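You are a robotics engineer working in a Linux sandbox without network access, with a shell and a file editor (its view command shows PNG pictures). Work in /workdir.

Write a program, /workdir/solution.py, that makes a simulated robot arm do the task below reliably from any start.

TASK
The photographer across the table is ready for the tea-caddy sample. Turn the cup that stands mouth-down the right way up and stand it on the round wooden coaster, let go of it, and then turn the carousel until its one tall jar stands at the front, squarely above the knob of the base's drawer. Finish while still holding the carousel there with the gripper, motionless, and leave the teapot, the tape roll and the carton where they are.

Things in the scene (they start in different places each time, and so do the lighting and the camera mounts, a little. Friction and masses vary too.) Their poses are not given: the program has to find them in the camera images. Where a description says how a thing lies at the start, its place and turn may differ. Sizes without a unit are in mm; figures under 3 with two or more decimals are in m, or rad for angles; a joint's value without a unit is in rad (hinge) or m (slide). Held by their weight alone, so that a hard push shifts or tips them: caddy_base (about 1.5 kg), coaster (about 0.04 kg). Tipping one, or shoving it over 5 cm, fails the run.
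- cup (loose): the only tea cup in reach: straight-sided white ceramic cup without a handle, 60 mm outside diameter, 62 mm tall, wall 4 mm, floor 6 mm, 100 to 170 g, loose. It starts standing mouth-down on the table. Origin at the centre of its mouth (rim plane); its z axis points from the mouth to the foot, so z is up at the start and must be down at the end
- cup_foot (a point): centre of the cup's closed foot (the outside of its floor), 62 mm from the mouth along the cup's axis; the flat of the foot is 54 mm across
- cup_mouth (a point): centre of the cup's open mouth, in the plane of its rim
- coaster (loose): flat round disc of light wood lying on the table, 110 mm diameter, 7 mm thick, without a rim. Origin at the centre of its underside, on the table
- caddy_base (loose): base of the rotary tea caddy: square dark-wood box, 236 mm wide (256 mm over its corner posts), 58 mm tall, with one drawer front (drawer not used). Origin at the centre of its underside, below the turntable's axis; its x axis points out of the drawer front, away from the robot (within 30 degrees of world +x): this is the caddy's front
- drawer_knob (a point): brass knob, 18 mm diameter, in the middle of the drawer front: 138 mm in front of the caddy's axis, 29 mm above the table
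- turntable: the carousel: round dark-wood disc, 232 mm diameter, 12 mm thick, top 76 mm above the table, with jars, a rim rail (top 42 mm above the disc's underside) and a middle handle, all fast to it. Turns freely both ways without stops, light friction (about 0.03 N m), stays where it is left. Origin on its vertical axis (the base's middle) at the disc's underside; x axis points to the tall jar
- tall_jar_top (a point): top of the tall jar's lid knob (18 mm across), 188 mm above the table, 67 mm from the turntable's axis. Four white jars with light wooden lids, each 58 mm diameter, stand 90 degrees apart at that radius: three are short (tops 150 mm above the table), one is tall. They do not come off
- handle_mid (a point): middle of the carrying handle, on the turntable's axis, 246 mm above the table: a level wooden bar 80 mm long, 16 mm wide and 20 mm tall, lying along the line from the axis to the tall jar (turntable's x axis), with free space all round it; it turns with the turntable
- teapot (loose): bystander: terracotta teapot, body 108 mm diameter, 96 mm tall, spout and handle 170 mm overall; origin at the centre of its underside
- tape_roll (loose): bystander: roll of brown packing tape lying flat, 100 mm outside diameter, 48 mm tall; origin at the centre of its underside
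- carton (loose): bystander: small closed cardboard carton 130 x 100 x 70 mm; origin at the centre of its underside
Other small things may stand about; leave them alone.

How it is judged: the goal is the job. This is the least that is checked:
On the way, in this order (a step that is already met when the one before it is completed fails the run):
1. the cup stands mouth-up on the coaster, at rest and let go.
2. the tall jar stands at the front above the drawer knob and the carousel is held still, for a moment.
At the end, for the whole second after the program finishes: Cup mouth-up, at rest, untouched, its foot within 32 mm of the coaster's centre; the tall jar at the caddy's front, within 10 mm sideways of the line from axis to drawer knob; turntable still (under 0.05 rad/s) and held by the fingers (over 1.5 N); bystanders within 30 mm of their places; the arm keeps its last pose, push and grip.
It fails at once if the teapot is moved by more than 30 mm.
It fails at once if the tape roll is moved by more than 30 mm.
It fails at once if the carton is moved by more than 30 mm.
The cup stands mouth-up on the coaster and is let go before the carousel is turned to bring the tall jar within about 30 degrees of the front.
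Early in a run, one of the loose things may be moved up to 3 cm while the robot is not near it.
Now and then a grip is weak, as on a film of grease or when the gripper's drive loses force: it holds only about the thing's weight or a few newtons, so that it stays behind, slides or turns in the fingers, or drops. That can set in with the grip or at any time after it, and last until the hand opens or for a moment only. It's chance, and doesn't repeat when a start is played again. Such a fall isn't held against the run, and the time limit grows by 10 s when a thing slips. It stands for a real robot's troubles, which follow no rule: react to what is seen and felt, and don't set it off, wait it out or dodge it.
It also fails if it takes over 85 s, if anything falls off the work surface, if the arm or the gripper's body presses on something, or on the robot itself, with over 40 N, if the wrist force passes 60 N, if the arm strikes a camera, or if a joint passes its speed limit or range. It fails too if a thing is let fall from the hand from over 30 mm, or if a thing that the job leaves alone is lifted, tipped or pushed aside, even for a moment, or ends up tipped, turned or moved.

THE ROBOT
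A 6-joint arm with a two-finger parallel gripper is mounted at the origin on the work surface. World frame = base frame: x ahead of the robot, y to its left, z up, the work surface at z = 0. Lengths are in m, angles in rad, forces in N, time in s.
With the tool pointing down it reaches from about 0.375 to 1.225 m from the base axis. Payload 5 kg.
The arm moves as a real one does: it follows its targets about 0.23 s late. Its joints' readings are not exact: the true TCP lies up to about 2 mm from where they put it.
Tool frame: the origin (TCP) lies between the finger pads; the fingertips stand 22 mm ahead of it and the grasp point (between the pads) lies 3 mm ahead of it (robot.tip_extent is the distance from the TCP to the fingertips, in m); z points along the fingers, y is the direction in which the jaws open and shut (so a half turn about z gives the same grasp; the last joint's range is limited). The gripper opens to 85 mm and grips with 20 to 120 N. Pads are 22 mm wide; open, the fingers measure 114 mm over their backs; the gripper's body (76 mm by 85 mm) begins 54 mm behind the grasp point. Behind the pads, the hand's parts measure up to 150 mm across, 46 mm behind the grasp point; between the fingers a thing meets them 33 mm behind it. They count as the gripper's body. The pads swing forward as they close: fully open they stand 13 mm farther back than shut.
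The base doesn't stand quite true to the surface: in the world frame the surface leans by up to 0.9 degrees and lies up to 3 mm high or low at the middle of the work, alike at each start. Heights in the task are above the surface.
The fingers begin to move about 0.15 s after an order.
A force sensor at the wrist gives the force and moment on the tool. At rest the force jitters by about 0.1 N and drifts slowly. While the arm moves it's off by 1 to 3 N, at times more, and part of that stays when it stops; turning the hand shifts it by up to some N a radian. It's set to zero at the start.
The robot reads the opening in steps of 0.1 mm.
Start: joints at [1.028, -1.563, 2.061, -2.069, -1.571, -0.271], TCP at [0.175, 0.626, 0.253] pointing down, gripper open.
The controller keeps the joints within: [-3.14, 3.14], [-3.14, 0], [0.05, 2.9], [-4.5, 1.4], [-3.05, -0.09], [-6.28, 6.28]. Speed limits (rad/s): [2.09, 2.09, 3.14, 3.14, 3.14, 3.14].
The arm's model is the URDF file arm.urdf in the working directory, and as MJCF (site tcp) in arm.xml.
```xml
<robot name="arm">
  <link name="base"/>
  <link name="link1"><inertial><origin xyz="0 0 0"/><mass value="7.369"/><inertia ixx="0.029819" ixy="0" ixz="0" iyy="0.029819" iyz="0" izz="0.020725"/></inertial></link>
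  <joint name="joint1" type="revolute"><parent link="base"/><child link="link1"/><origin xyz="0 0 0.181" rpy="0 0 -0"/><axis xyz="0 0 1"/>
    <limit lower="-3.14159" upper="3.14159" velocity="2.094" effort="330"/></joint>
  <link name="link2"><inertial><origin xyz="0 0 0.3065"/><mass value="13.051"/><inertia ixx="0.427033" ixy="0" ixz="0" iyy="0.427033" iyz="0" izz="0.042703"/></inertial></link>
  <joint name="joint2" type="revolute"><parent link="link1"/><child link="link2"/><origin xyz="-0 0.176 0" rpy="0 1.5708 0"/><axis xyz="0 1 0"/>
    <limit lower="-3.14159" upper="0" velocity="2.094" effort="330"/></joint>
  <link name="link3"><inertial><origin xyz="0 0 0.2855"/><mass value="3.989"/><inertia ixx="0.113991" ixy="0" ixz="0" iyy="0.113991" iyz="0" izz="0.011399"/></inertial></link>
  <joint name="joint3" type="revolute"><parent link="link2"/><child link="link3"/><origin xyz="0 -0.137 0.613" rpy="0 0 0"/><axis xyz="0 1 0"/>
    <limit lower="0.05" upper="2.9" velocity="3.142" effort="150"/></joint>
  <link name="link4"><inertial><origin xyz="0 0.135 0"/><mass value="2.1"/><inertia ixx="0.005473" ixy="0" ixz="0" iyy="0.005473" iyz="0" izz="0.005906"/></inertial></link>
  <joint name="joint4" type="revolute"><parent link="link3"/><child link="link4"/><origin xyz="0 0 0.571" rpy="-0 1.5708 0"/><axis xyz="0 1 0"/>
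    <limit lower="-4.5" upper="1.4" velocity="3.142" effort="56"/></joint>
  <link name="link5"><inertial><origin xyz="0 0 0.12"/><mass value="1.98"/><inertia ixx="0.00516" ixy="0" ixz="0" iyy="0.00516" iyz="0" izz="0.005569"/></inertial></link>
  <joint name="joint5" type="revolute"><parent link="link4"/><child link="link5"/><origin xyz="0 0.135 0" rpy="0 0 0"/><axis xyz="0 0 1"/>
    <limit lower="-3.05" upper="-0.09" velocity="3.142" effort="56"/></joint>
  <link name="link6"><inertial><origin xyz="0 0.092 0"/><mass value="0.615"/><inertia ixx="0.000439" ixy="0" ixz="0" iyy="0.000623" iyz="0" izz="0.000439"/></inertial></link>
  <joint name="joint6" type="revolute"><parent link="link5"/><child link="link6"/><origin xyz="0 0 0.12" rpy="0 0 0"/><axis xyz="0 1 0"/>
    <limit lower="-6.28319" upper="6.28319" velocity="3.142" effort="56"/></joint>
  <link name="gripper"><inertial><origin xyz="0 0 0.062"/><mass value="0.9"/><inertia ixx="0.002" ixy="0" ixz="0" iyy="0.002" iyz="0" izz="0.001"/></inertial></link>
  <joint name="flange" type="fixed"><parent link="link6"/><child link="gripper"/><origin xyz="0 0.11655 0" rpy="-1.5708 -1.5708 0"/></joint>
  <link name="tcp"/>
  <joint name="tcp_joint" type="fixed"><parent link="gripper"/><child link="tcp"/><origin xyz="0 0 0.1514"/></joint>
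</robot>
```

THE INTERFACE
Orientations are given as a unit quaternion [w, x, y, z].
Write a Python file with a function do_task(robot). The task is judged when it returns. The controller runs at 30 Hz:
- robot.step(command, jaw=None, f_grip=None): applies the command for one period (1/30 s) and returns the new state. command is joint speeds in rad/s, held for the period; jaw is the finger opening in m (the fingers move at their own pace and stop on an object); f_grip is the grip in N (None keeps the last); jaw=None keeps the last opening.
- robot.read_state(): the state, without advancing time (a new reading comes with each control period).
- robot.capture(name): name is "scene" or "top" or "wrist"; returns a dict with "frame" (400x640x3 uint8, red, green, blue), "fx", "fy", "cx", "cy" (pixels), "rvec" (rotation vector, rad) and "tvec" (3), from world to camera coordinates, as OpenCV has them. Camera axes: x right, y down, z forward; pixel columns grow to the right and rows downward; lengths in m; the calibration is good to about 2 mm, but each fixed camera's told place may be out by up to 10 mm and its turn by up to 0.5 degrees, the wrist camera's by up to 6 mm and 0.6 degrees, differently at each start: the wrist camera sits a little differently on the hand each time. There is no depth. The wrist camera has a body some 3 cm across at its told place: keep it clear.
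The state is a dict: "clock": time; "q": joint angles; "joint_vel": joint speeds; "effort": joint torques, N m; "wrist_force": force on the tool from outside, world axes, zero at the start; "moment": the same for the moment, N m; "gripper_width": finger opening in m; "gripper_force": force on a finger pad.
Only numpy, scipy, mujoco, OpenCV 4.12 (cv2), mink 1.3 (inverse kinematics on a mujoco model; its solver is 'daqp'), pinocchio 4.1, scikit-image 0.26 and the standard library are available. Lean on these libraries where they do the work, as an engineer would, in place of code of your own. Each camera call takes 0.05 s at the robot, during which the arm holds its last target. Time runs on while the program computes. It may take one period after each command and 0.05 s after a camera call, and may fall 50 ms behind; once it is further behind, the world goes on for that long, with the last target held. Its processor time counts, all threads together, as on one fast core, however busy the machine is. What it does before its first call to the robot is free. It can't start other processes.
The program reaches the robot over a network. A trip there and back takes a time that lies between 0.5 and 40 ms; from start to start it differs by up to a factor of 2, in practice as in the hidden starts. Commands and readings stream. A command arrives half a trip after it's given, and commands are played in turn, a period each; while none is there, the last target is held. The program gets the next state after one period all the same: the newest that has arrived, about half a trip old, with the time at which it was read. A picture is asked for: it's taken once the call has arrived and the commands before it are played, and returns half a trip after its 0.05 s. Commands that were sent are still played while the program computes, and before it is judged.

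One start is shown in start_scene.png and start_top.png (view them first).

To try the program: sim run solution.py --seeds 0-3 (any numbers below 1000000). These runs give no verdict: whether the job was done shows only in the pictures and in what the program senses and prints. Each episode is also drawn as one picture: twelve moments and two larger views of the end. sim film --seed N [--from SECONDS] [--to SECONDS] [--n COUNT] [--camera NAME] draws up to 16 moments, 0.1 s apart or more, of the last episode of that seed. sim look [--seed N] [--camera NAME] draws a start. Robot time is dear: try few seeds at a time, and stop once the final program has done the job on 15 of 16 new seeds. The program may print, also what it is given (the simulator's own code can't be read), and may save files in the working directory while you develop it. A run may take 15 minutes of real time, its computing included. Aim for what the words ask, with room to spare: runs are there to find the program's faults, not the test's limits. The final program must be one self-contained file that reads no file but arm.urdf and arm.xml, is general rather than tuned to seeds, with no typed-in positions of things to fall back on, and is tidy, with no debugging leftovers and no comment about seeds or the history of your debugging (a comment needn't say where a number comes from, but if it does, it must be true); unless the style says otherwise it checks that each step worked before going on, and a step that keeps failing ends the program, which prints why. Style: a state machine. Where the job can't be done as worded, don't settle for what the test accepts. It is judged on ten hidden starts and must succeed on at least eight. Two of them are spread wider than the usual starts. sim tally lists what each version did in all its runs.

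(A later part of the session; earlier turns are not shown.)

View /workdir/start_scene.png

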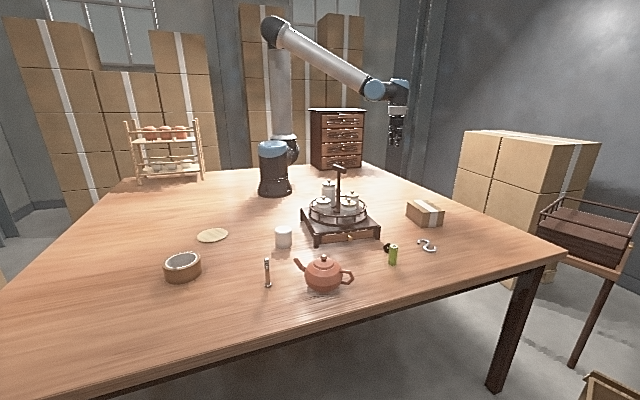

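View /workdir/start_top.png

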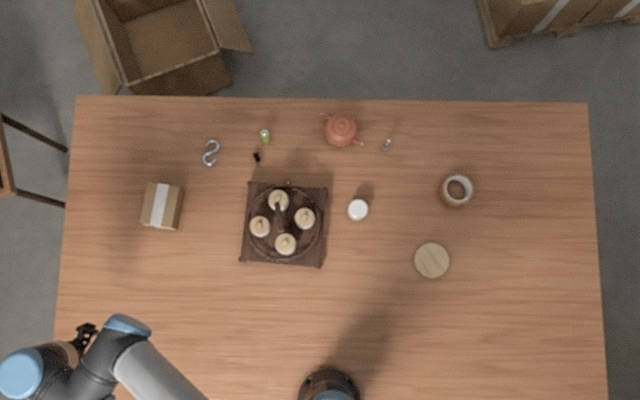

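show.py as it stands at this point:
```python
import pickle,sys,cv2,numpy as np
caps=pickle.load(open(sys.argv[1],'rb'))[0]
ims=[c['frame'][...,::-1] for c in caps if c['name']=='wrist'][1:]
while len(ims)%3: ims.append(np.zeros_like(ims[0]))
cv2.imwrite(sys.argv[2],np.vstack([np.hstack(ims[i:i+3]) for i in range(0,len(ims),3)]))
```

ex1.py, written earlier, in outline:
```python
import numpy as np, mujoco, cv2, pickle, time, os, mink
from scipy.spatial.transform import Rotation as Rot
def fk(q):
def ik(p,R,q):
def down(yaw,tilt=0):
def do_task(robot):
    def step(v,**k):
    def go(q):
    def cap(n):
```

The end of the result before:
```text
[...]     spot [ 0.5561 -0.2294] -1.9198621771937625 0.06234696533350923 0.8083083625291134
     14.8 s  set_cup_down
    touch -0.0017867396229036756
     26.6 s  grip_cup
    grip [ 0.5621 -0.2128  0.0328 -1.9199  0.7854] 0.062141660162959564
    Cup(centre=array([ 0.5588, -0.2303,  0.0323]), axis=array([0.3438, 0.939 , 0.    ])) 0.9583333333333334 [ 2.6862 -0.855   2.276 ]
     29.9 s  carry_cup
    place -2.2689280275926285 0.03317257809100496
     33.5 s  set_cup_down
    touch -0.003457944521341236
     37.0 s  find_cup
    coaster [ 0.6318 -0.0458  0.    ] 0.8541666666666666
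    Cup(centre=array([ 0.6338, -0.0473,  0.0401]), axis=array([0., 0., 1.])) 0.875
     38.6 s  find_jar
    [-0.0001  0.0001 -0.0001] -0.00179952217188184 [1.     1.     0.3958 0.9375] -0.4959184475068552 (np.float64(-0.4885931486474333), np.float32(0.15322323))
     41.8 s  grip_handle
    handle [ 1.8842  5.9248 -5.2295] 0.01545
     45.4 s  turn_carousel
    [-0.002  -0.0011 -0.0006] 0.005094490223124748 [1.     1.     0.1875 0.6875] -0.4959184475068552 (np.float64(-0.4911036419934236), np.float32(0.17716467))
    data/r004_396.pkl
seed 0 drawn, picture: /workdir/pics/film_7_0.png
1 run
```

```bash
cd /workdir; cat > show.py <<'E'
import pickle,sys,cv2,numpy as np
caps=pickle.load(open(sys.argv[1],'rb'))[0]
ims=[]
sel=[int(a) for a in sys.argv[3:]]
for i,c in enumerate(caps):
    if (i in sel) if sel else c['name']=='wrist':
        f=c['frame'][...,::-1].copy(); cv2.putText(f,f"{i} {c['state']['clock']:.1f} {c['by']}",(5,18),0,.6,(0,255,255),2); ims.append(f)
n=3 if len(ims)<13 else 4 if len(ims)<25 else 5
while len(ims)%n: ims.append(np.zeros_like(ims[0]))
M=np.vstack([np.hstack(ims[i:i+n]) for i in range(0,len(ims),n)])
cv2.imwrite(sys.argv[2],cv2.resize(M,None,fx=3/n,fy=3/n,interpolation=cv2.INTER_AREA))
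E
python show.py data/r004*.pkl m1.png 5 6 7 8 9 10 11 12 13 14 15 16; python show.py data/r004*.pkl m2.png 17 18 19 20 21 22 23 24 25 27 28 29
```

View /workdir/pics/film_7_0.png

View /workdir/m1.png

View /workdir/m2.png

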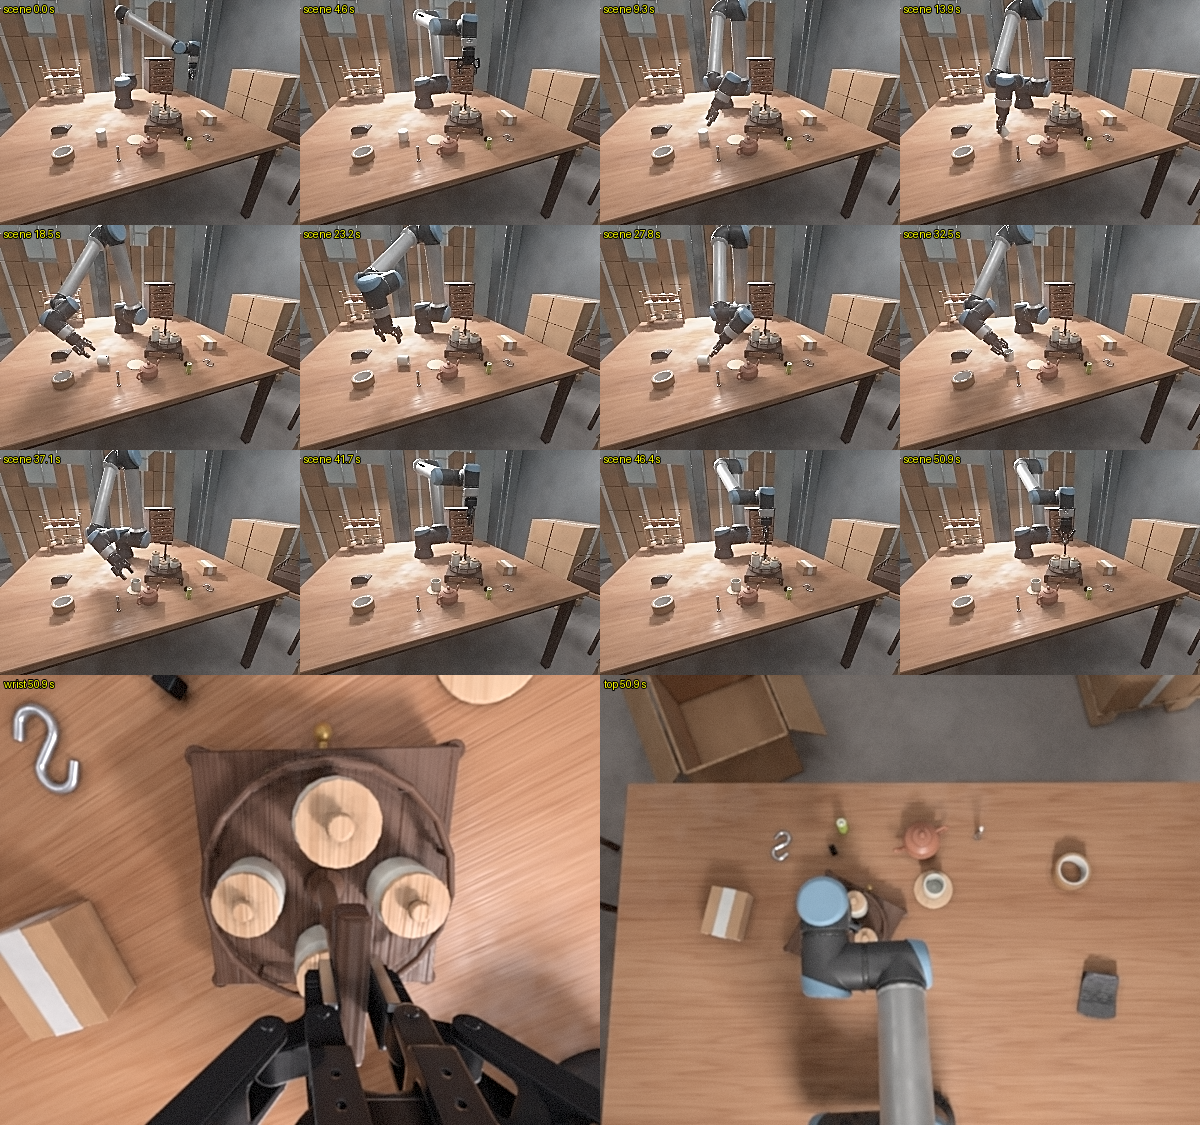

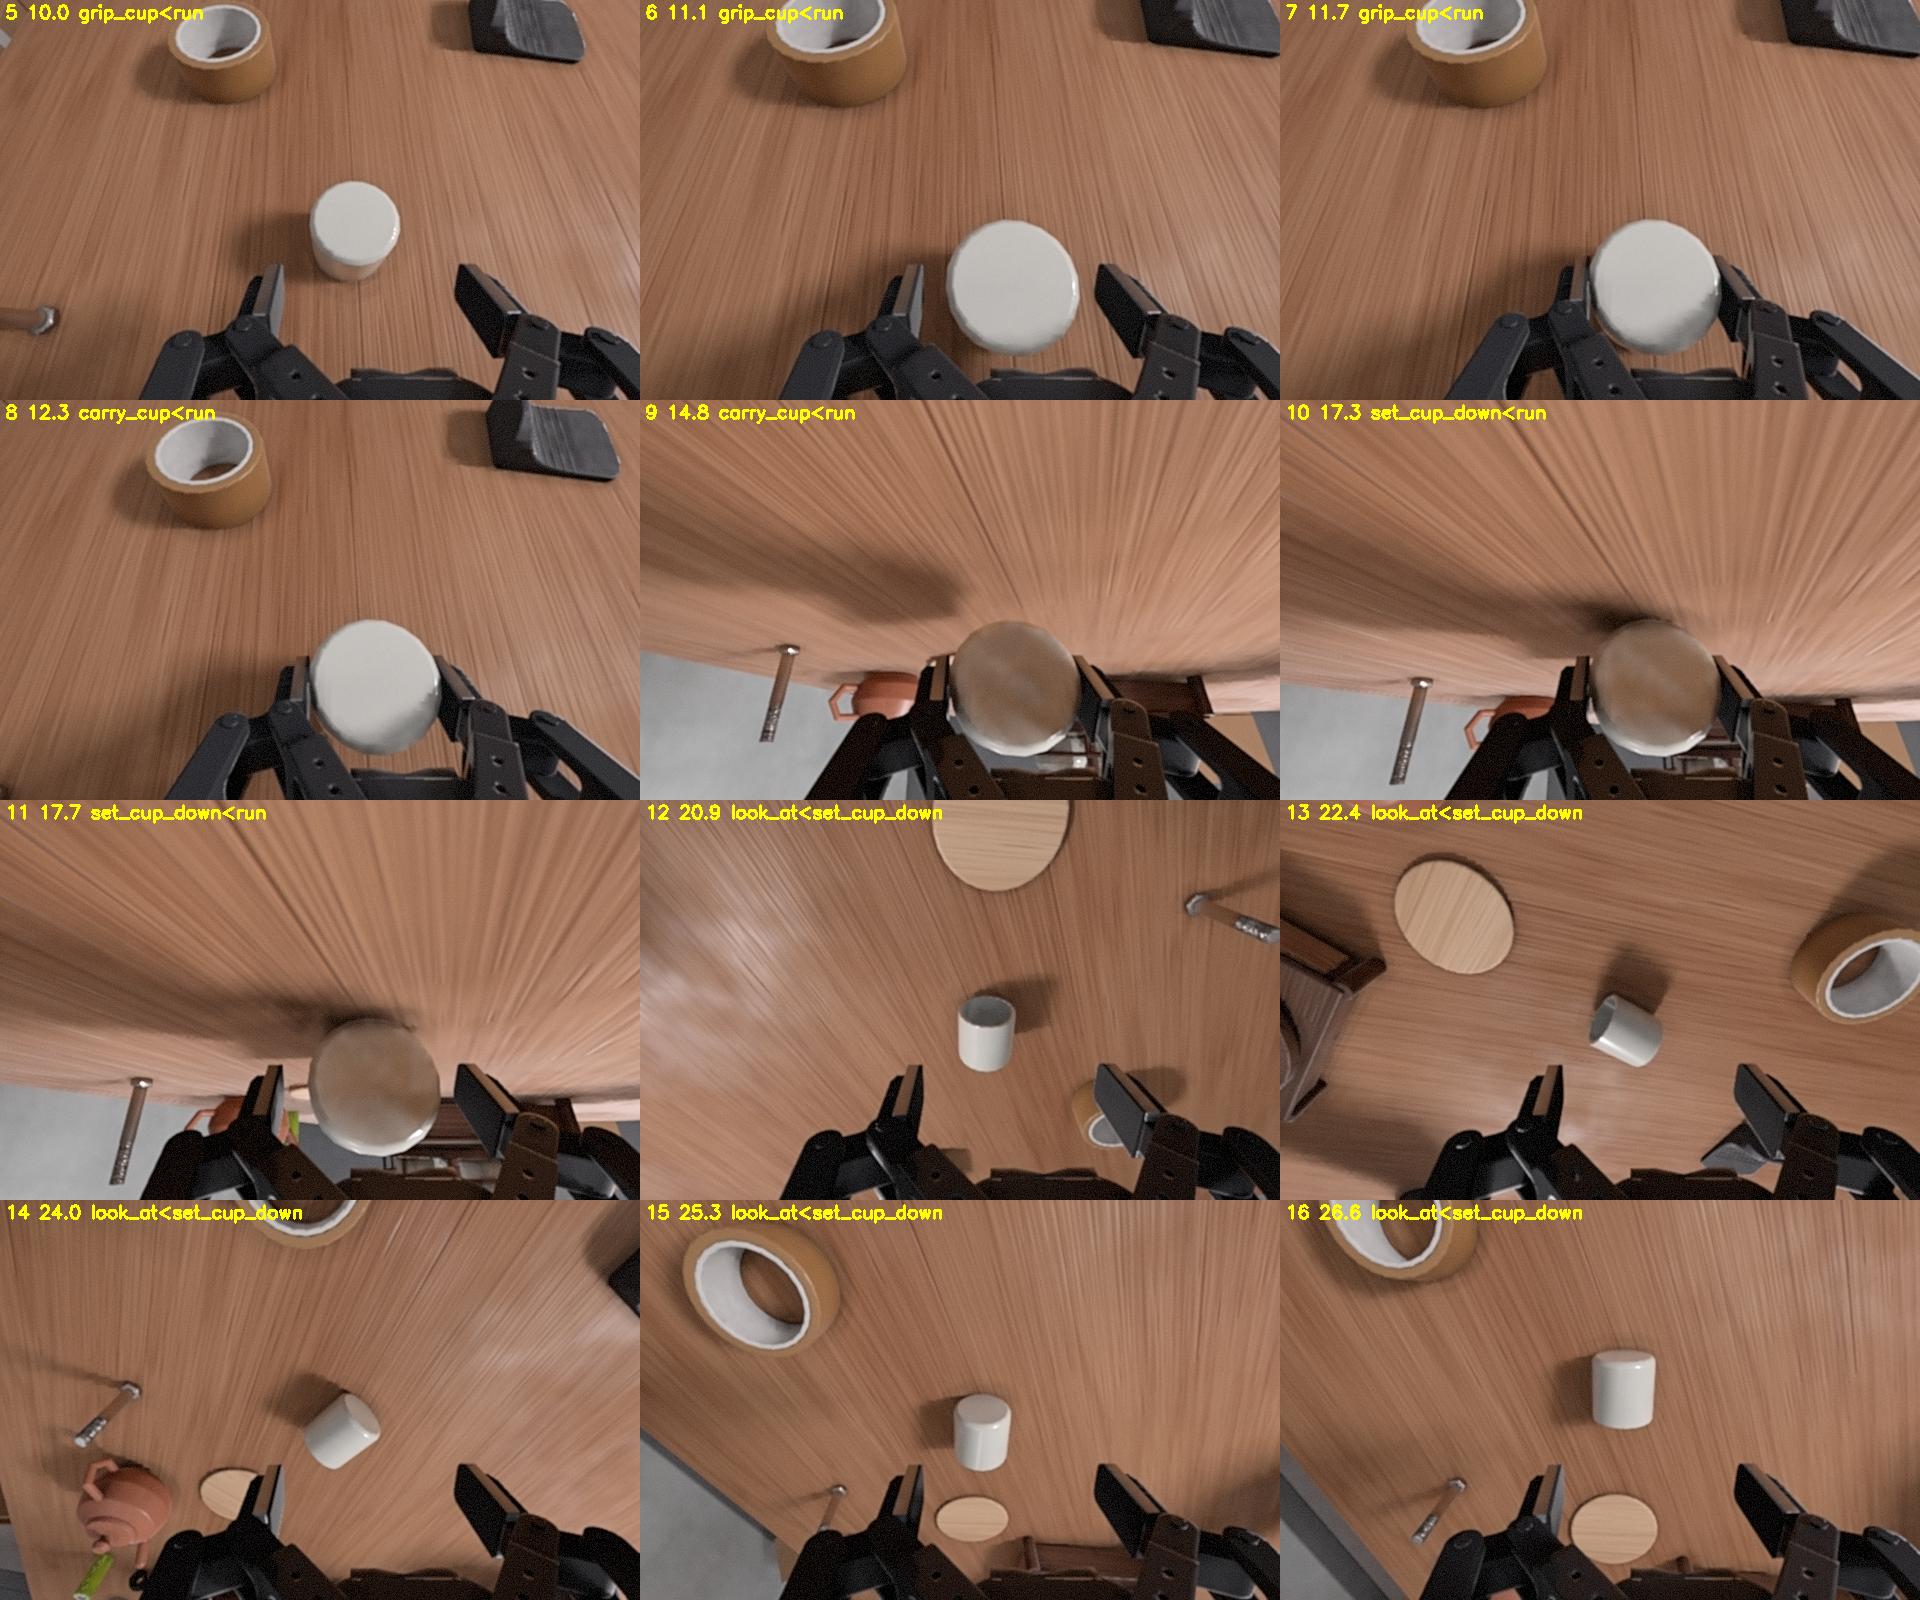

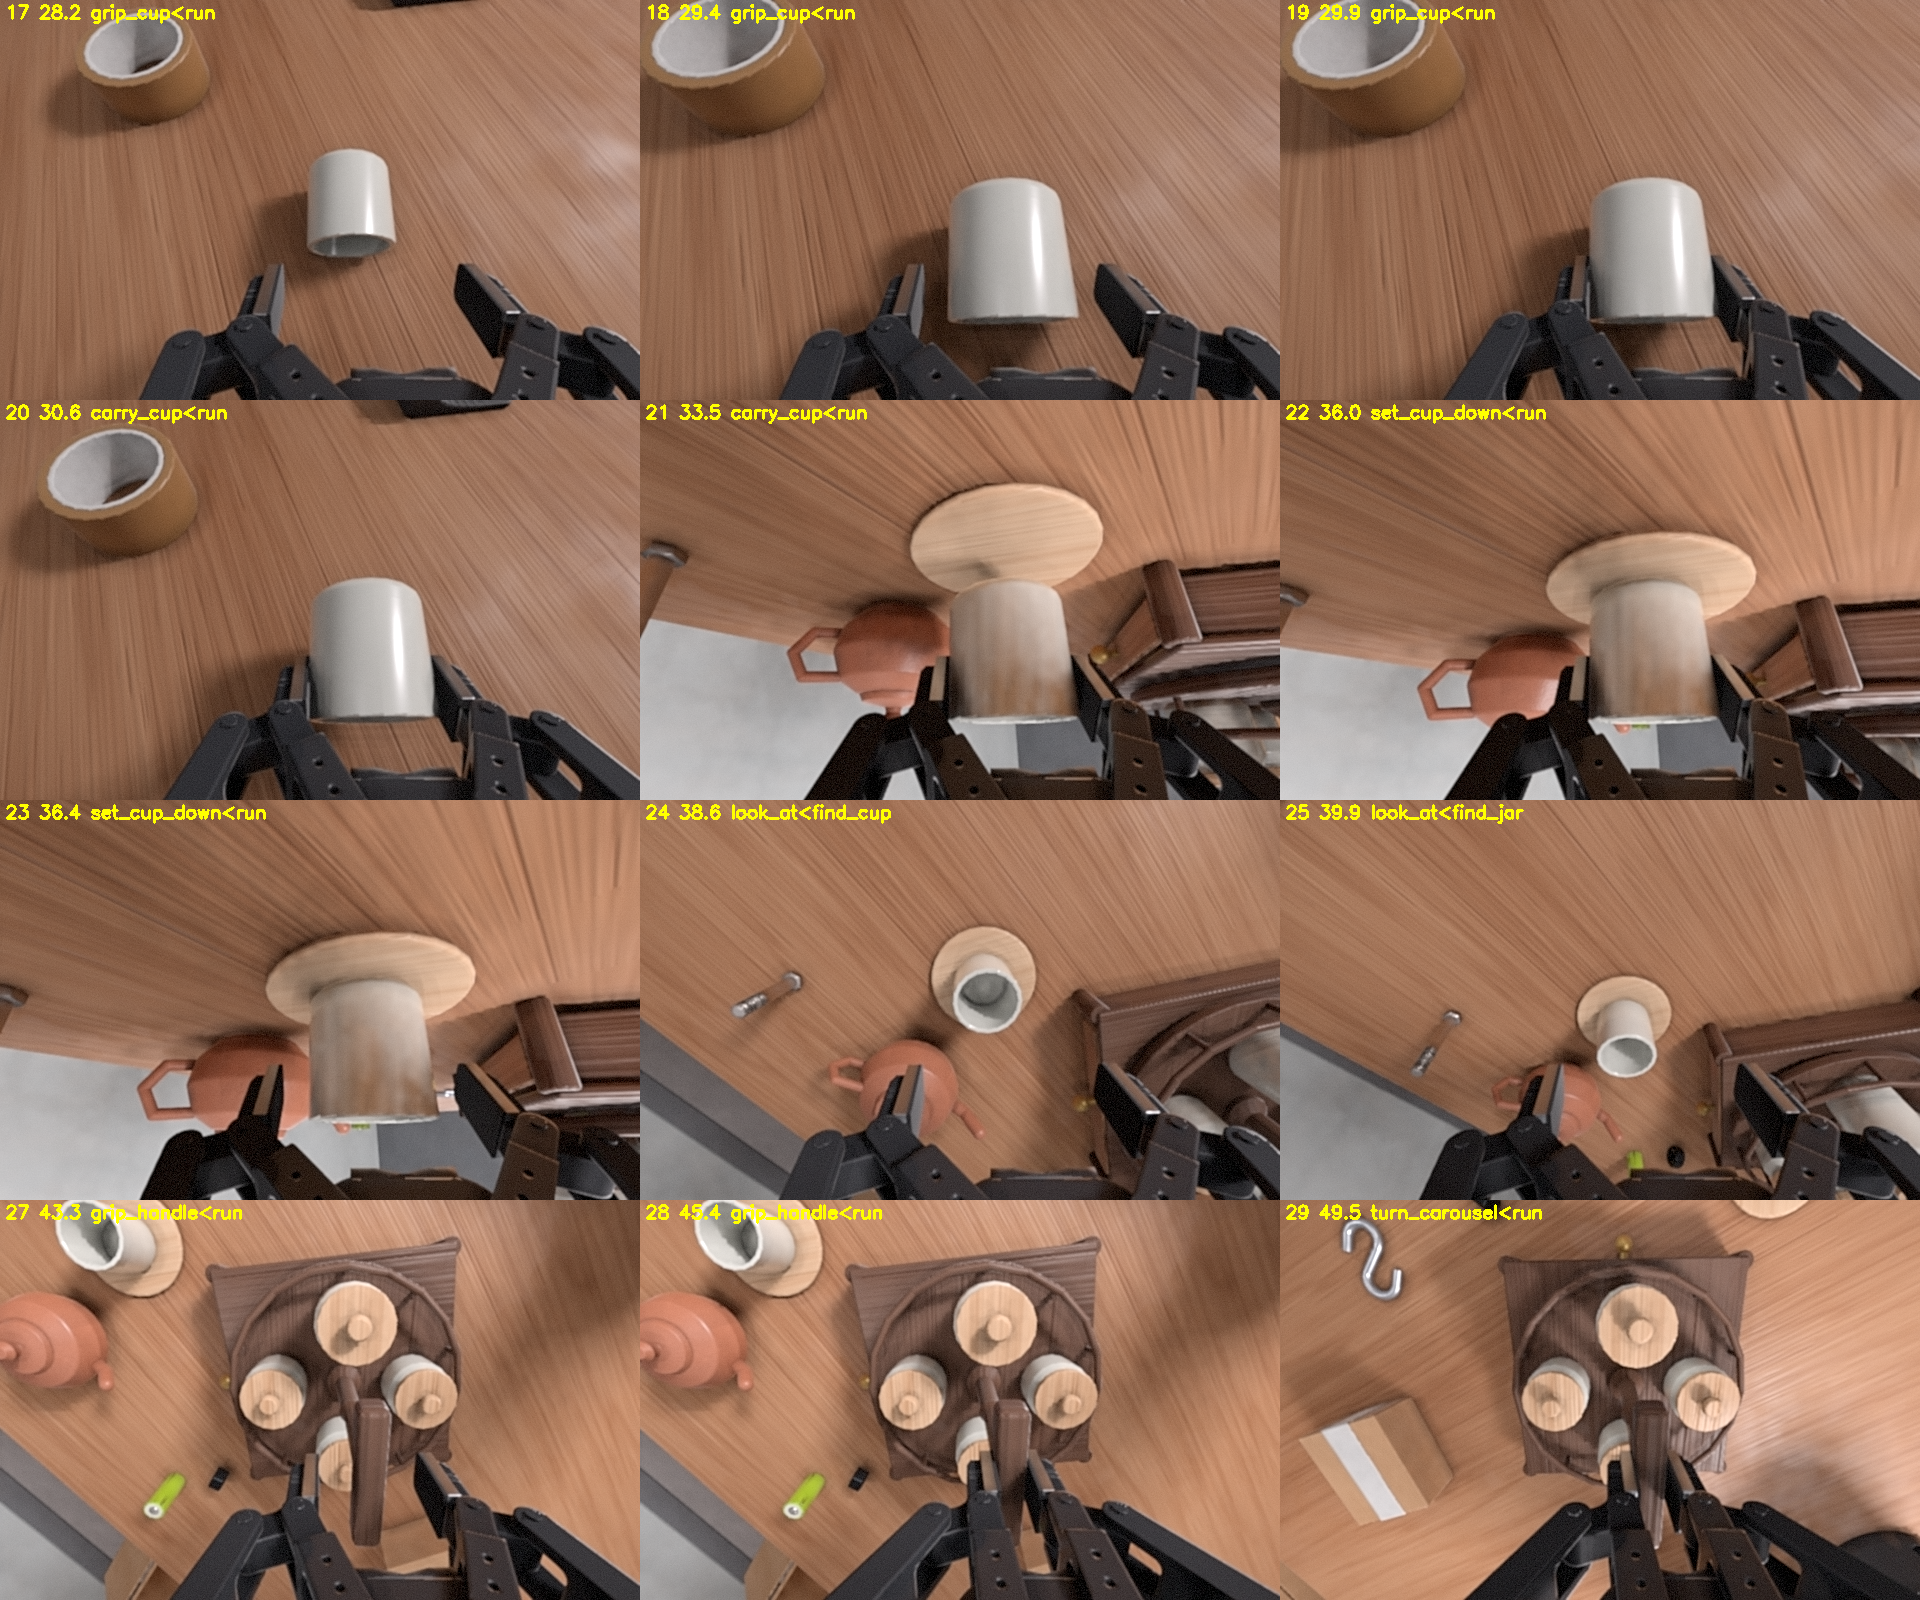

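```bash
cd /workdir; cat > lg.py <<'E'
import pickle,sys,numpy as np
from ex1 import fk
np.set_printoptions(precision=2,suppress=True,linewidth=200,floatmode='fixed')
caps,log=pickle.load(open(sys.argv[1],'rb'))[:2]
a=[float(x) for x in sys.argv[2:]]
qc=caps[0]['state']['q'].copy()
for i,(v,k,s) in enumerate(log):
    qc=qc+v/30
    for t0,t1,n in zip(a[::3],a[1::3],a[2::3]):
        if t0<s['clock']<t1 and i%n==0:
            p,R=fk(s['q']); print('%.2f'%s['clock'],p*1e3,(fk(qc)[0]-p)*1e3,'yaw %.2f'%np.arctan2(R[1,0],R[0,0]),s['wrist_force'],s['moment'],'%.1f %.1f'%(s['gripper_width']*1e3,s['gripper_force']))
E
python lg.py data/r004*.pkl 11.2 12.4 3 15.4 17.6 2 35.0 36.2 2 43.9 50 4
```

```text
11.23 [ 556.09 -226.45   49.85] [ 0.01 -0.15 -0.08] yaw -1.57 [ -0.89 -14.74   6.00] [ 0.97 -0.03 -0.18] 85.4 0.0
11.33 [ 556.12 -226.51   49.83] [-0.02 -0.08 -0.06] yaw -1.57 [ -1.11 -15.04   6.01] [ 0.96 -0.02 -0.18] 81.0 0.0
11.43 [ 556.11 -226.57   49.81] [-0.01 -0.03 -0.04] yaw -1.57 [ -0.98 -14.72   6.06] [ 0.97 -0.03 -0.18] 67.5 0.0
11.53 [ 556.31 -226.73   50.17] [-0.21  0.14 -0.40] yaw -1.57 [ -1.97 -13.62  12.77] [ 0.03  0.36 -0.37] 59.4 47.3
11.69 [ 556.29 -226.71   50.14] [-0.19  0.12  0.26] yaw -1.57 [ -1.83 -13.57  12.97] [-0.07  0.30 -0.33] 59.4 47.3
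11.79 [ 556.26 -226.69   50.26] [-0.16  0.10  7.81] yaw -1.57 [ -0.29 -15.33   5.69] [ 0.94 -0.09 -0.07] 59.3 48.2
11.89 [ 555.99 -226.51   52.48] [ 0.11 -0.08 17.27] yaw -1.57 [ -0.50 -15.91   3.16] [ 1.37 -0.02 -0.18] 59.3 48.5
11.99 [ 556.03 -226.52   58.99] [ 0.07 -0.08 20.43] yaw -1.57 [ -0.76 -15.05   3.93] [ 1.34 -0.01 -0.17] 59.3 48.5
12.09 [ 556.14 -226.59   67.68] [-0.04 -0.01 14.09] yaw -1.57 [ -0.13 -14.76   4.45] [ 1.24 -0.02 -0.18] 59.3 48.5
12.19 [ 556.20 -226.57   74.73] [-0.10 -0.02  7.05] yaw -1.57 [ -0.89 -15.44   5.04] [ 1.23 -0.03 -0.17] 59.3 48.5
12.29 [ 556.18 -226.52   78.57] [-0.08 -0.07  3.20] yaw -1.57 [ -1.03 -14.81   4.56] [ 1.25 -0.02 -0.17] 59.3 48.5
15.42 [ 549.96 -245.95   43.99] [ 0.08 -0.10 -3.16] yaw -1.92 [ -3.15 -14.04  -7.27] [-2.15  0.83 -0.16] 59.3 48.7
15.48 [ 549.95 -245.95   42.63] [ 0.08 -0.10 -1.80] yaw -1.92 [ -3.18 -13.62  -7.31] [-2.15  0.83 -0.17] 59.3 48.7
15.55 [ 549.97 -245.98   41.82] [ 0.06 -0.07 -0.98] yaw -1.92 [ -2.89 -14.20  -7.85] [-2.13  0.82 -0.17] 59.3 48.7
15.62 [ 549.96 -245.93   41.35] [ 0.08 -0.11 -0.52] yaw -1.92 [ -2.23 -13.87  -7.27] [-2.13  0.81 -0.18] 59.3 48.7
15.68 [ 549.99 -246.00   41.11] [ 0.05 -0.05 -0.27] yaw -1.92 [ -2.19 -13.68  -7.59] [-2.12  0.81 -0.18] 59.3 48.7
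15.75 [ 549.99 -245.98   40.94] [ 0.05 -0.07 -0.77] yaw -1.92 [ -2.34 -13.78  -7.62] [-2.12  0.80 -0.17] 59.3 48.7
15.82 [ 549.99 -245.97   40.78] [ 0.05 -0.08 -1.28] yaw -1.92 [ -2.60 -13.70  -7.30] [-2.11  0.80 -0.18] 59.3 48.7
15.88 [ 550.01 -246.00   40.50] [ 0.03 -0.05 -1.66] yaw -1.92 [ -2.39 -13.61  -7.54] [-2.10  0.81 -0.17] 59.3 48.7
15.95 [ 550.01 -246.02   40.03] [ 0.03 -0.03 -1.87] yaw -1.92 [ -2.61 -13.28  -7.47] [-2.11  0.81 -0.18] 59.3 48.7
16.02 [ 550.02 -246.03   39.54] [ 0.02 -0.02 -2.04] yaw -1.92 [ -2.89 -13.65  -7.43] [-2.12  0.81 -0.17] 59.3 48.7
16.08 [ 549.99 -246.02   38.93] [ 0.05 -0.02 -2.10] yaw -1.92 [ -2.42 -13.85  -7.51] [-2.11  0.80 -0.17] 59.3 48.7
16.15 [ 550.01 -246.05   38.32] [ 0.03  0.00 -2.16] yaw -1.92 [ -2.60 -13.63  -7.68] [-2.14  0.81 -0.18] 59.3 48.7
16.22 [ 549.98 -245.97   37.65] [ 0.05 -0.08 -2.15] yaw -1.92 [ -2.72 -13.80  -7.43] [-2.11  0.81 -0.18] 59.3 48.7
16.28 [ 550.00 -245.96   37.03] [ 0.04 -0.09 -2.20] yaw -1.92 [ -2.85 -13.76  -7.57] [-2.11  0.81 -0.17] 59.3 48.7
16.35 [ 550.01 -246.02   36.38] [ 0.03 -0.03 -2.22] yaw -1.92 [ -2.80 -13.85  -7.29] [-2.11  0.81 -0.17] 59.3 48.7
16.42 [ 550.02 -246.02   35.72] [ 0.02 -0.02 -2.22] yaw -1.92 [ -3.04 -14.25  -7.28] [-2.12  0.82 -0.16] 59.3 48.7
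16.48 [ 549.99 -246.02   35.00] [ 0.05 -0.03 -2.17] yaw -1.92 [ -2.43 -13.75  -7.68] [-2.11  0.80 -0.18] 59.3 48.7
16.55 [ 550.01 -246.04   34.38] [ 0.03 -0.01 -2.21] yaw -1.92 [ -2.90 -13.41  -7.48] [-2.11  0.80 -0.18] 59.3 48.7
16.62 [ 550.02 -246.00   33.71] [ 0.02 -0.05 -2.21] yaw -1.92 [ -2.77 -13.79  -7.56] [-2.13  0.81 -0.17] 59.3 48.7
16.68 [ 549.97 -245.98   33.02] [ 0.07 -0.07 -2.19] yaw -1.92 [ -3.21 -13.42  -7.54] [-2.11  0.82 -0.17] 59.3 48.7
16.75 [ 550.01 -246.01   32.38] [ 0.03 -0.04 -2.22] yaw -1.92 [ -3.00 -13.38  -7.38] [-2.12  0.82 -0.17] 59.3 48.7
16.82 [ 549.99 -245.97   31.70] [ 0.05 -0.07 -2.20] yaw -1.92 [ -2.51 -13.47  -7.41] [-2.12  0.81 -0.17] 59.3 48.7
16.88 [ 550.01 -246.00   31.04] [ 0.03 -0.05 -2.21] yaw -1.92 [ -3.12 -14.39  -3.08] [-1.41  0.69 -0.06] 59.3 49.1
16.95 [ 550.21 -246.13   30.72] [-0.18  0.09  0.33] yaw -1.92 [ -7.41 -12.79  14.66] [2.34 0.46 0.84] 59.3 50.2
17.02 [ 550.32 -246.17   30.71] [-0.28  0.13  0.33] yaw -1.92 [ -6.31 -11.79  10.94] [1.76 0.46 0.66] 59.3 49.8
17.08 [ 550.28 -246.16   30.85] [-0.25  0.12  0.20] yaw -1.92 [ -3.43 -12.25   3.93] [0.31 0.29 0.09] 59.3 49.3
17.15 [ 550.25 -246.15   30.95] [-0.21  0.10  0.10] yaw -1.92 [ -1.93 -12.72  -1.12] [-0.69  0.20 -0.30] 59.3 48.9
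17.22 [ 550.21 -246.13   31.00] [-0.17  0.09  0.05] yaw -1.92 [ -1.70 -13.35  -3.42] [-1.25  0.34 -0.33] 59.3 48.8
17.34 [ 550.13 -246.10   31.06] [-0.09  0.05 -0.01] yaw -1.92 [ -1.97 -13.79  -4.90] [-1.62  0.49 -0.31] 59.3 48.8
17.41 [ 550.13 -246.08   31.08] [-0.10  0.03 -0.03] yaw -1.92 [ -1.94 -13.83  -5.39] [-1.71  0.54 -0.29] 59.3 48.8
17.48 [ 550.05 -246.05   31.02] [-0.01  0.00  0.02] yaw -1.92 [ -2.79 -13.57  -5.83] [-1.81  0.70 -0.17] 64.1 0.0
17.54 [ 550.03 -246.02   31.02] [ 0.00 -0.02  0.03] yaw -1.92 [ -2.67 -13.92  -5.61] [-1.82  0.69 -0.17] 73.2 0.0
35.02 [631.03 -47.32  58.18] [ 0.07 -0.03 -2.17] yaw -2.27 [ -4.38 -12.94  -8.06] [-1.75  1.41 -0.23] 59.5 48.7
35.08 [631.03 -47.29  57.52] [ 0.08 -0.06 -2.17] yaw -2.27 [ -4.09 -13.35  -7.49] [-1.76  1.41 -0.23] 59.5 48.7
35.15 [631.06 -47.33  56.85] [ 0.04 -0.02 -2.17] yaw -2.27 [ -4.19 -13.40  -7.55] [-1.75  1.41 -0.23] 59.5 48.7
35.22 [631.01 -47.26  56.19] [ 0.09 -0.09 -2.17] yaw -2.27 [ -4.65 -12.94  -7.39] [-1.75  1.41 -0.23] 59.5 48.7
35.28 [631.00 -47.30  55.50] [ 0.10 -0.05 -2.15] yaw -2.27 [ -4.89 -12.78  -7.20] [-1.75  1.42 -0.23] 59.5 48.7
35.35 [631.04 -47.32  54.87] [ 0.07 -0.03 -2.19] yaw -2.27 [ -4.37 -13.04  -6.76] [-1.75  1.40 -0.24] 59.5 48.7
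35.42 [631.03 -47.33  54.19] [ 0.07 -0.02 -2.17] yaw -2.27 [ -4.63 -13.13  -7.54] [-1.76  1.42 -0.24] 59.5 48.7
35.48 [631.02 -47.29  53.53] [ 0.08 -0.06 -2.18] yaw -2.27 [ -4.73 -13.22  -7.31] [-1.75  1.41 -0.24] 59.5 48.7
35.55 [631.03 -47.28  52.87] [ 0.07 -0.07 -2.19] yaw -2.27 [ -4.44 -13.24  -7.16] [-1.75  1.41 -0.23] 59.5 48.7
35.62 [631.07 -47.31  52.22] [ 0.03 -0.04 -2.21] yaw -2.27 [ -5.87 -13.14  -0.73] [-0.65  0.92 -0.07] 59.5 49.1
35.68 [631.39 -47.36  52.02] [-0.29  0.01  0.20] yaw -2.27 [ -8.44 -12.40  11.16] [1.54 0.21 0.51] 59.5 49.9
35.75 [631.56 -47.37  52.07] [-0.46  0.02  0.16] yaw -2.27 [ -7.83 -11.69   8.33] [1.17 0.40 0.44] 59.5 49.6
35.82 [631.49 -47.40  52.16] [-0.39  0.06  0.06] yaw -2.27 [ -5.07 -11.65   2.38] [ 0.12  0.44 -0.04] 59.5 49.2
35.88 [631.39 -47.39  52.22] [-0.30  0.04  0.00] yaw -2.27 [ -3.50 -12.27  -1.51] [-0.64  0.50 -0.34] 59.5 48.9
35.95 [631.33 -47.44  52.26] [-0.24  0.09 -0.03] yaw -2.27 [ -3.58 -12.57  -3.20] [-1.06  0.74 -0.37] 59.5 48.9
36.08 [631.24 -47.40  52.28] [-0.14  0.06 -0.05] yaw -2.27 [ -3.90 -13.06  -4.33] [-1.34  0.96 -0.36] 59.5 48.8
36.15 [631.21 -47.39  52.27] [-0.11  0.04 -0.05] yaw -2.27 [ -4.11 -13.14  -4.63] [-1.38  0.97 -0.35] 59.5 48.8
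43.98 [516.54 198.09 257.36] [ 0.02 -0.01  0.02] yaw -2.15 [ -5.64 -15.75  -0.13] [-0.54  0.21 -0.14] 24.0 0.0
44.12 [516.58 198.11 257.38] [-0.02 -0.03 -0.01] yaw -2.15 [ -5.69 -15.75   0.01] [-0.53  0.21 -0.14] 23.8 0.0
44.25 [516.54 198.09 257.38] [ 0.02 -0.00 -0.00] yaw -2.15 [ -5.62 -15.65   0.04] [-0.53  0.21 -0.14] 21.8 0.0
44.38 [516.56 198.11 257.39] [-0.00 -0.03 -0.02] yaw -2.15 [ -5.65 -15.75  -0.21] [-0.54  0.21 -0.14] 19.8 0.0
44.52 [516.55 198.12 257.39] [ 0.01 -0.04 -0.01] yaw -2.15 [ -5.65 -15.57   0.05] [-0.54  0.22 -0.14] 17.8 0.0
44.65 [516.43 198.19 257.36] [ 0.13 -0.11  0.02] yaw -2.15 [-14.23 -12.73   6.73] [ 0.43  2.60 -0.15] 15.9 5.0
44.78 [516.40 198.25 257.46] [ 0.15 -0.17 -0.08] yaw -2.15 [-11.95 -13.74   5.34] [-0.04  1.94 -0.11] 15.5 24.9
44.92 [516.41 198.23 257.46] [ 0.15 -0.15 -0.09] yaw -2.15 [-11.91 -13.86   5.22] [-0.05  1.93 -0.12] 15.5 24.9
45.05 [516.43 198.22 257.47] [ 0.13 -0.14 -0.09] yaw -2.15 [-11.77 -14.00   5.19] [-0.05  1.93 -0.11] 15.5 24.9
45.18 [516.40 198.19 257.42] [ 0.16 -0.11 -0.04] yaw -2.15 [-11.80 -13.95   5.28] [-0.04  1.93 -0.11] 15.5 24.9
45.32 [516.38 198.24 257.41] [ 0.18 -0.16 -0.04] yaw -2.15 [-11.86 -13.81   4.98] [-0.03  1.93 -0.11] 15.5 24.9
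45.52 [516.41 198.26 257.49] [ 0.15 -0.18 -0.11] yaw -2.15 [-11.92 -13.94   5.10] [-0.02  1.93 -0.12] 15.5 24.9
45.65 [516.40 198.25 257.43] [ 0.16 -0.17 -0.06] yaw -2.15 [-11.79 -13.72   4.81] [-0.02  1.91 -0.15] 15.5 24.9
45.78 [516.44 198.21 257.46] [ 0.12 -0.13 -0.08] yaw -2.14 [-11.46 -14.16   5.04] [-0.06  1.78 -0.16] 15.5 24.9
45.92 [516.42 198.22 257.44] [ 0.14 -0.14 -0.06] yaw -2.12 [-10.27 -14.27   4.16] [-0.14  1.54 -0.17] 15.5 24.8
46.05 [516.47 198.19 257.44] [ 0.09 -0.11 -0.06] yaw -2.08 [ -8.00 -15.95   2.88] [-0.27  1.15 -0.17] 15.5 24.7
46.18 [516.57 198.13 257.51] [-0.01 -0.05 -0.13] yaw -2.02 [ -5.86 -16.08   2.05] [-0.42  0.62 -0.18] 15.5 24.6
46.32 [516.61 198.11 257.43] [-0.05 -0.03 -0.06] yaw -1.96 [ -2.90 -17.08  -0.56] [-0.56 -0.05 -0.20] 15.5 24.4
46.45 [516.71 198.03 257.49] [-0.15  0.05 -0.12] yaw -1.88 [  1.41 -15.99  -2.74] [-0.68 -0.87 -0.22] 15.3 24.4
46.58 [516.78 198.04 257.48] [-0.23  0.04 -0.11] yaw -1.79 [  3.45 -18.65  -1.98] [-0.75 -1.26 -0.22] 15.3 24.5
46.72 [516.82 198.00 257.50] [-0.26  0.08 -0.12] yaw -1.70 [  2.58 -17.31  -2.70] [-0.78 -1.25 -0.23] 15.3 24.5
46.85 [516.87 198.02 257.54] [-0.31  0.06 -0.16] yaw -1.60 [  5.03 -16.86  -2.75] [-0.74 -1.24 -0.22] 15.3 24.6
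46.98 [516.84 198.05 257.51] [-0.28  0.03 -0.14] yaw -1.49 [  6.28 -16.01  -2.76] [-0.66 -1.23 -0.23] 15.3 24.7
47.12 [516.79 198.09 257.47] [-0.23 -0.01 -0.10] yaw -1.39 [  6.23 -16.42  -1.87] [-0.53 -1.23 -0.22] 15.3 24.8
47.25 [516.81 198.07 257.47] [-0.25  0.01 -0.10] yaw -1.28 [  8.36 -15.02  -2.91] [-0.40 -1.22 -0.23] 15.3 24.9
47.38 [516.81 198.11 257.52] [-0.25 -0.03 -0.15] yaw -1.17 [  8.82 -13.54  -1.84] [-0.27 -1.20 -0.23] 15.3 25.0
47.52 [516.81 198.13 257.51] [-0.25 -0.05 -0.14] yaw -1.07 [  8.57 -14.29  -2.50] [-0.13 -1.18 -0.22] 15.3 25.1
47.65 [516.77 198.15 257.46] [-0.21 -0.07 -0.09] yaw -0.96 [  8.86 -12.80  -2.43] [-0.00 -1.14 -0.21] 15.3 25.2
47.78 [516.77 198.16 257.49] [-0.21 -0.08 -0.12] yaw -0.87 [ 10.47 -11.02  -1.87] [ 0.12 -1.10 -0.21] 15.3 25.3
47.92 [516.77 198.18 257.45] [-0.21 -0.10 -0.08] yaw -0.78 [11.43 -9.88 -2.16] [ 0.22 -1.11 -0.19] 15.3 25.4
48.05 [516.78 198.20 257.46] [-0.22 -0.12 -0.08] yaw -0.70 [10.84 -9.00 -1.87] [ 0.30 -1.05 -0.19] 15.3 25.4
48.18 [516.72 198.24 257.46] [-0.16 -0.15 -0.09] yaw -0.63 [10.91 -9.30 -1.88] [ 0.39 -1.00 -0.18] 15.3 25.5
48.32 [516.72 198.24 257.45] [-0.16 -0.16 -0.08] yaw -0.58 [10.68 -8.25 -2.24] [ 0.54 -1.14 -0.18] 15.3 25.4
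48.45 [516.71 198.25 257.45] [-0.15 -0.17 -0.08] yaw -0.54 [10.78 -7.35 -2.06] [ 0.51 -0.97 -0.18] 15.3 25.5
48.58 [516.68 198.25 257.43] [-0.12 -0.17 -0.05] yaw -0.51 [10.18 -7.40 -1.29] [ 0.55 -0.93 -0.17] 15.3 25.5
48.72 [516.71 198.24 257.45] [-0.15 -0.16 -0.07] yaw -0.50 [10.41 -7.68 -1.55] [ 0.58 -0.93 -0.17] 15.3 25.5
48.85 [516.68 198.25 257.44] [-0.12 -0.17 -0.06] yaw -0.50 [10.47 -7.15 -1.59] [ 0.58 -0.93 -0.18] 15.3 25.5
48.98 [516.68 198.28 257.44] [-0.12 -0.20 -0.06] yaw -0.50 [10.72 -7.17 -1.61] [ 0.58 -0.94 -0.18] 15.3 25.5
49.12 [516.69 198.27 257.41] [-0.13 -0.19 -0.03] yaw -0.50 [10.60 -7.04 -1.28] [ 0.59 -0.94 -0.17] 15.3 25.5
49.25 [516.69 198.27 257.45] [-0.13 -0.19 -0.08] yaw -0.50 [10.41 -7.08 -1.40] [ 0.60 -0.95 -0.17] 15.3 25.5
49.38 [516.70 198.30 257.46] [-0.14 -0.22 -0.08] yaw -0.50 [10.47 -6.90 -1.29] [ 0.58 -0.94 -0.18] 15.3 25.5
```

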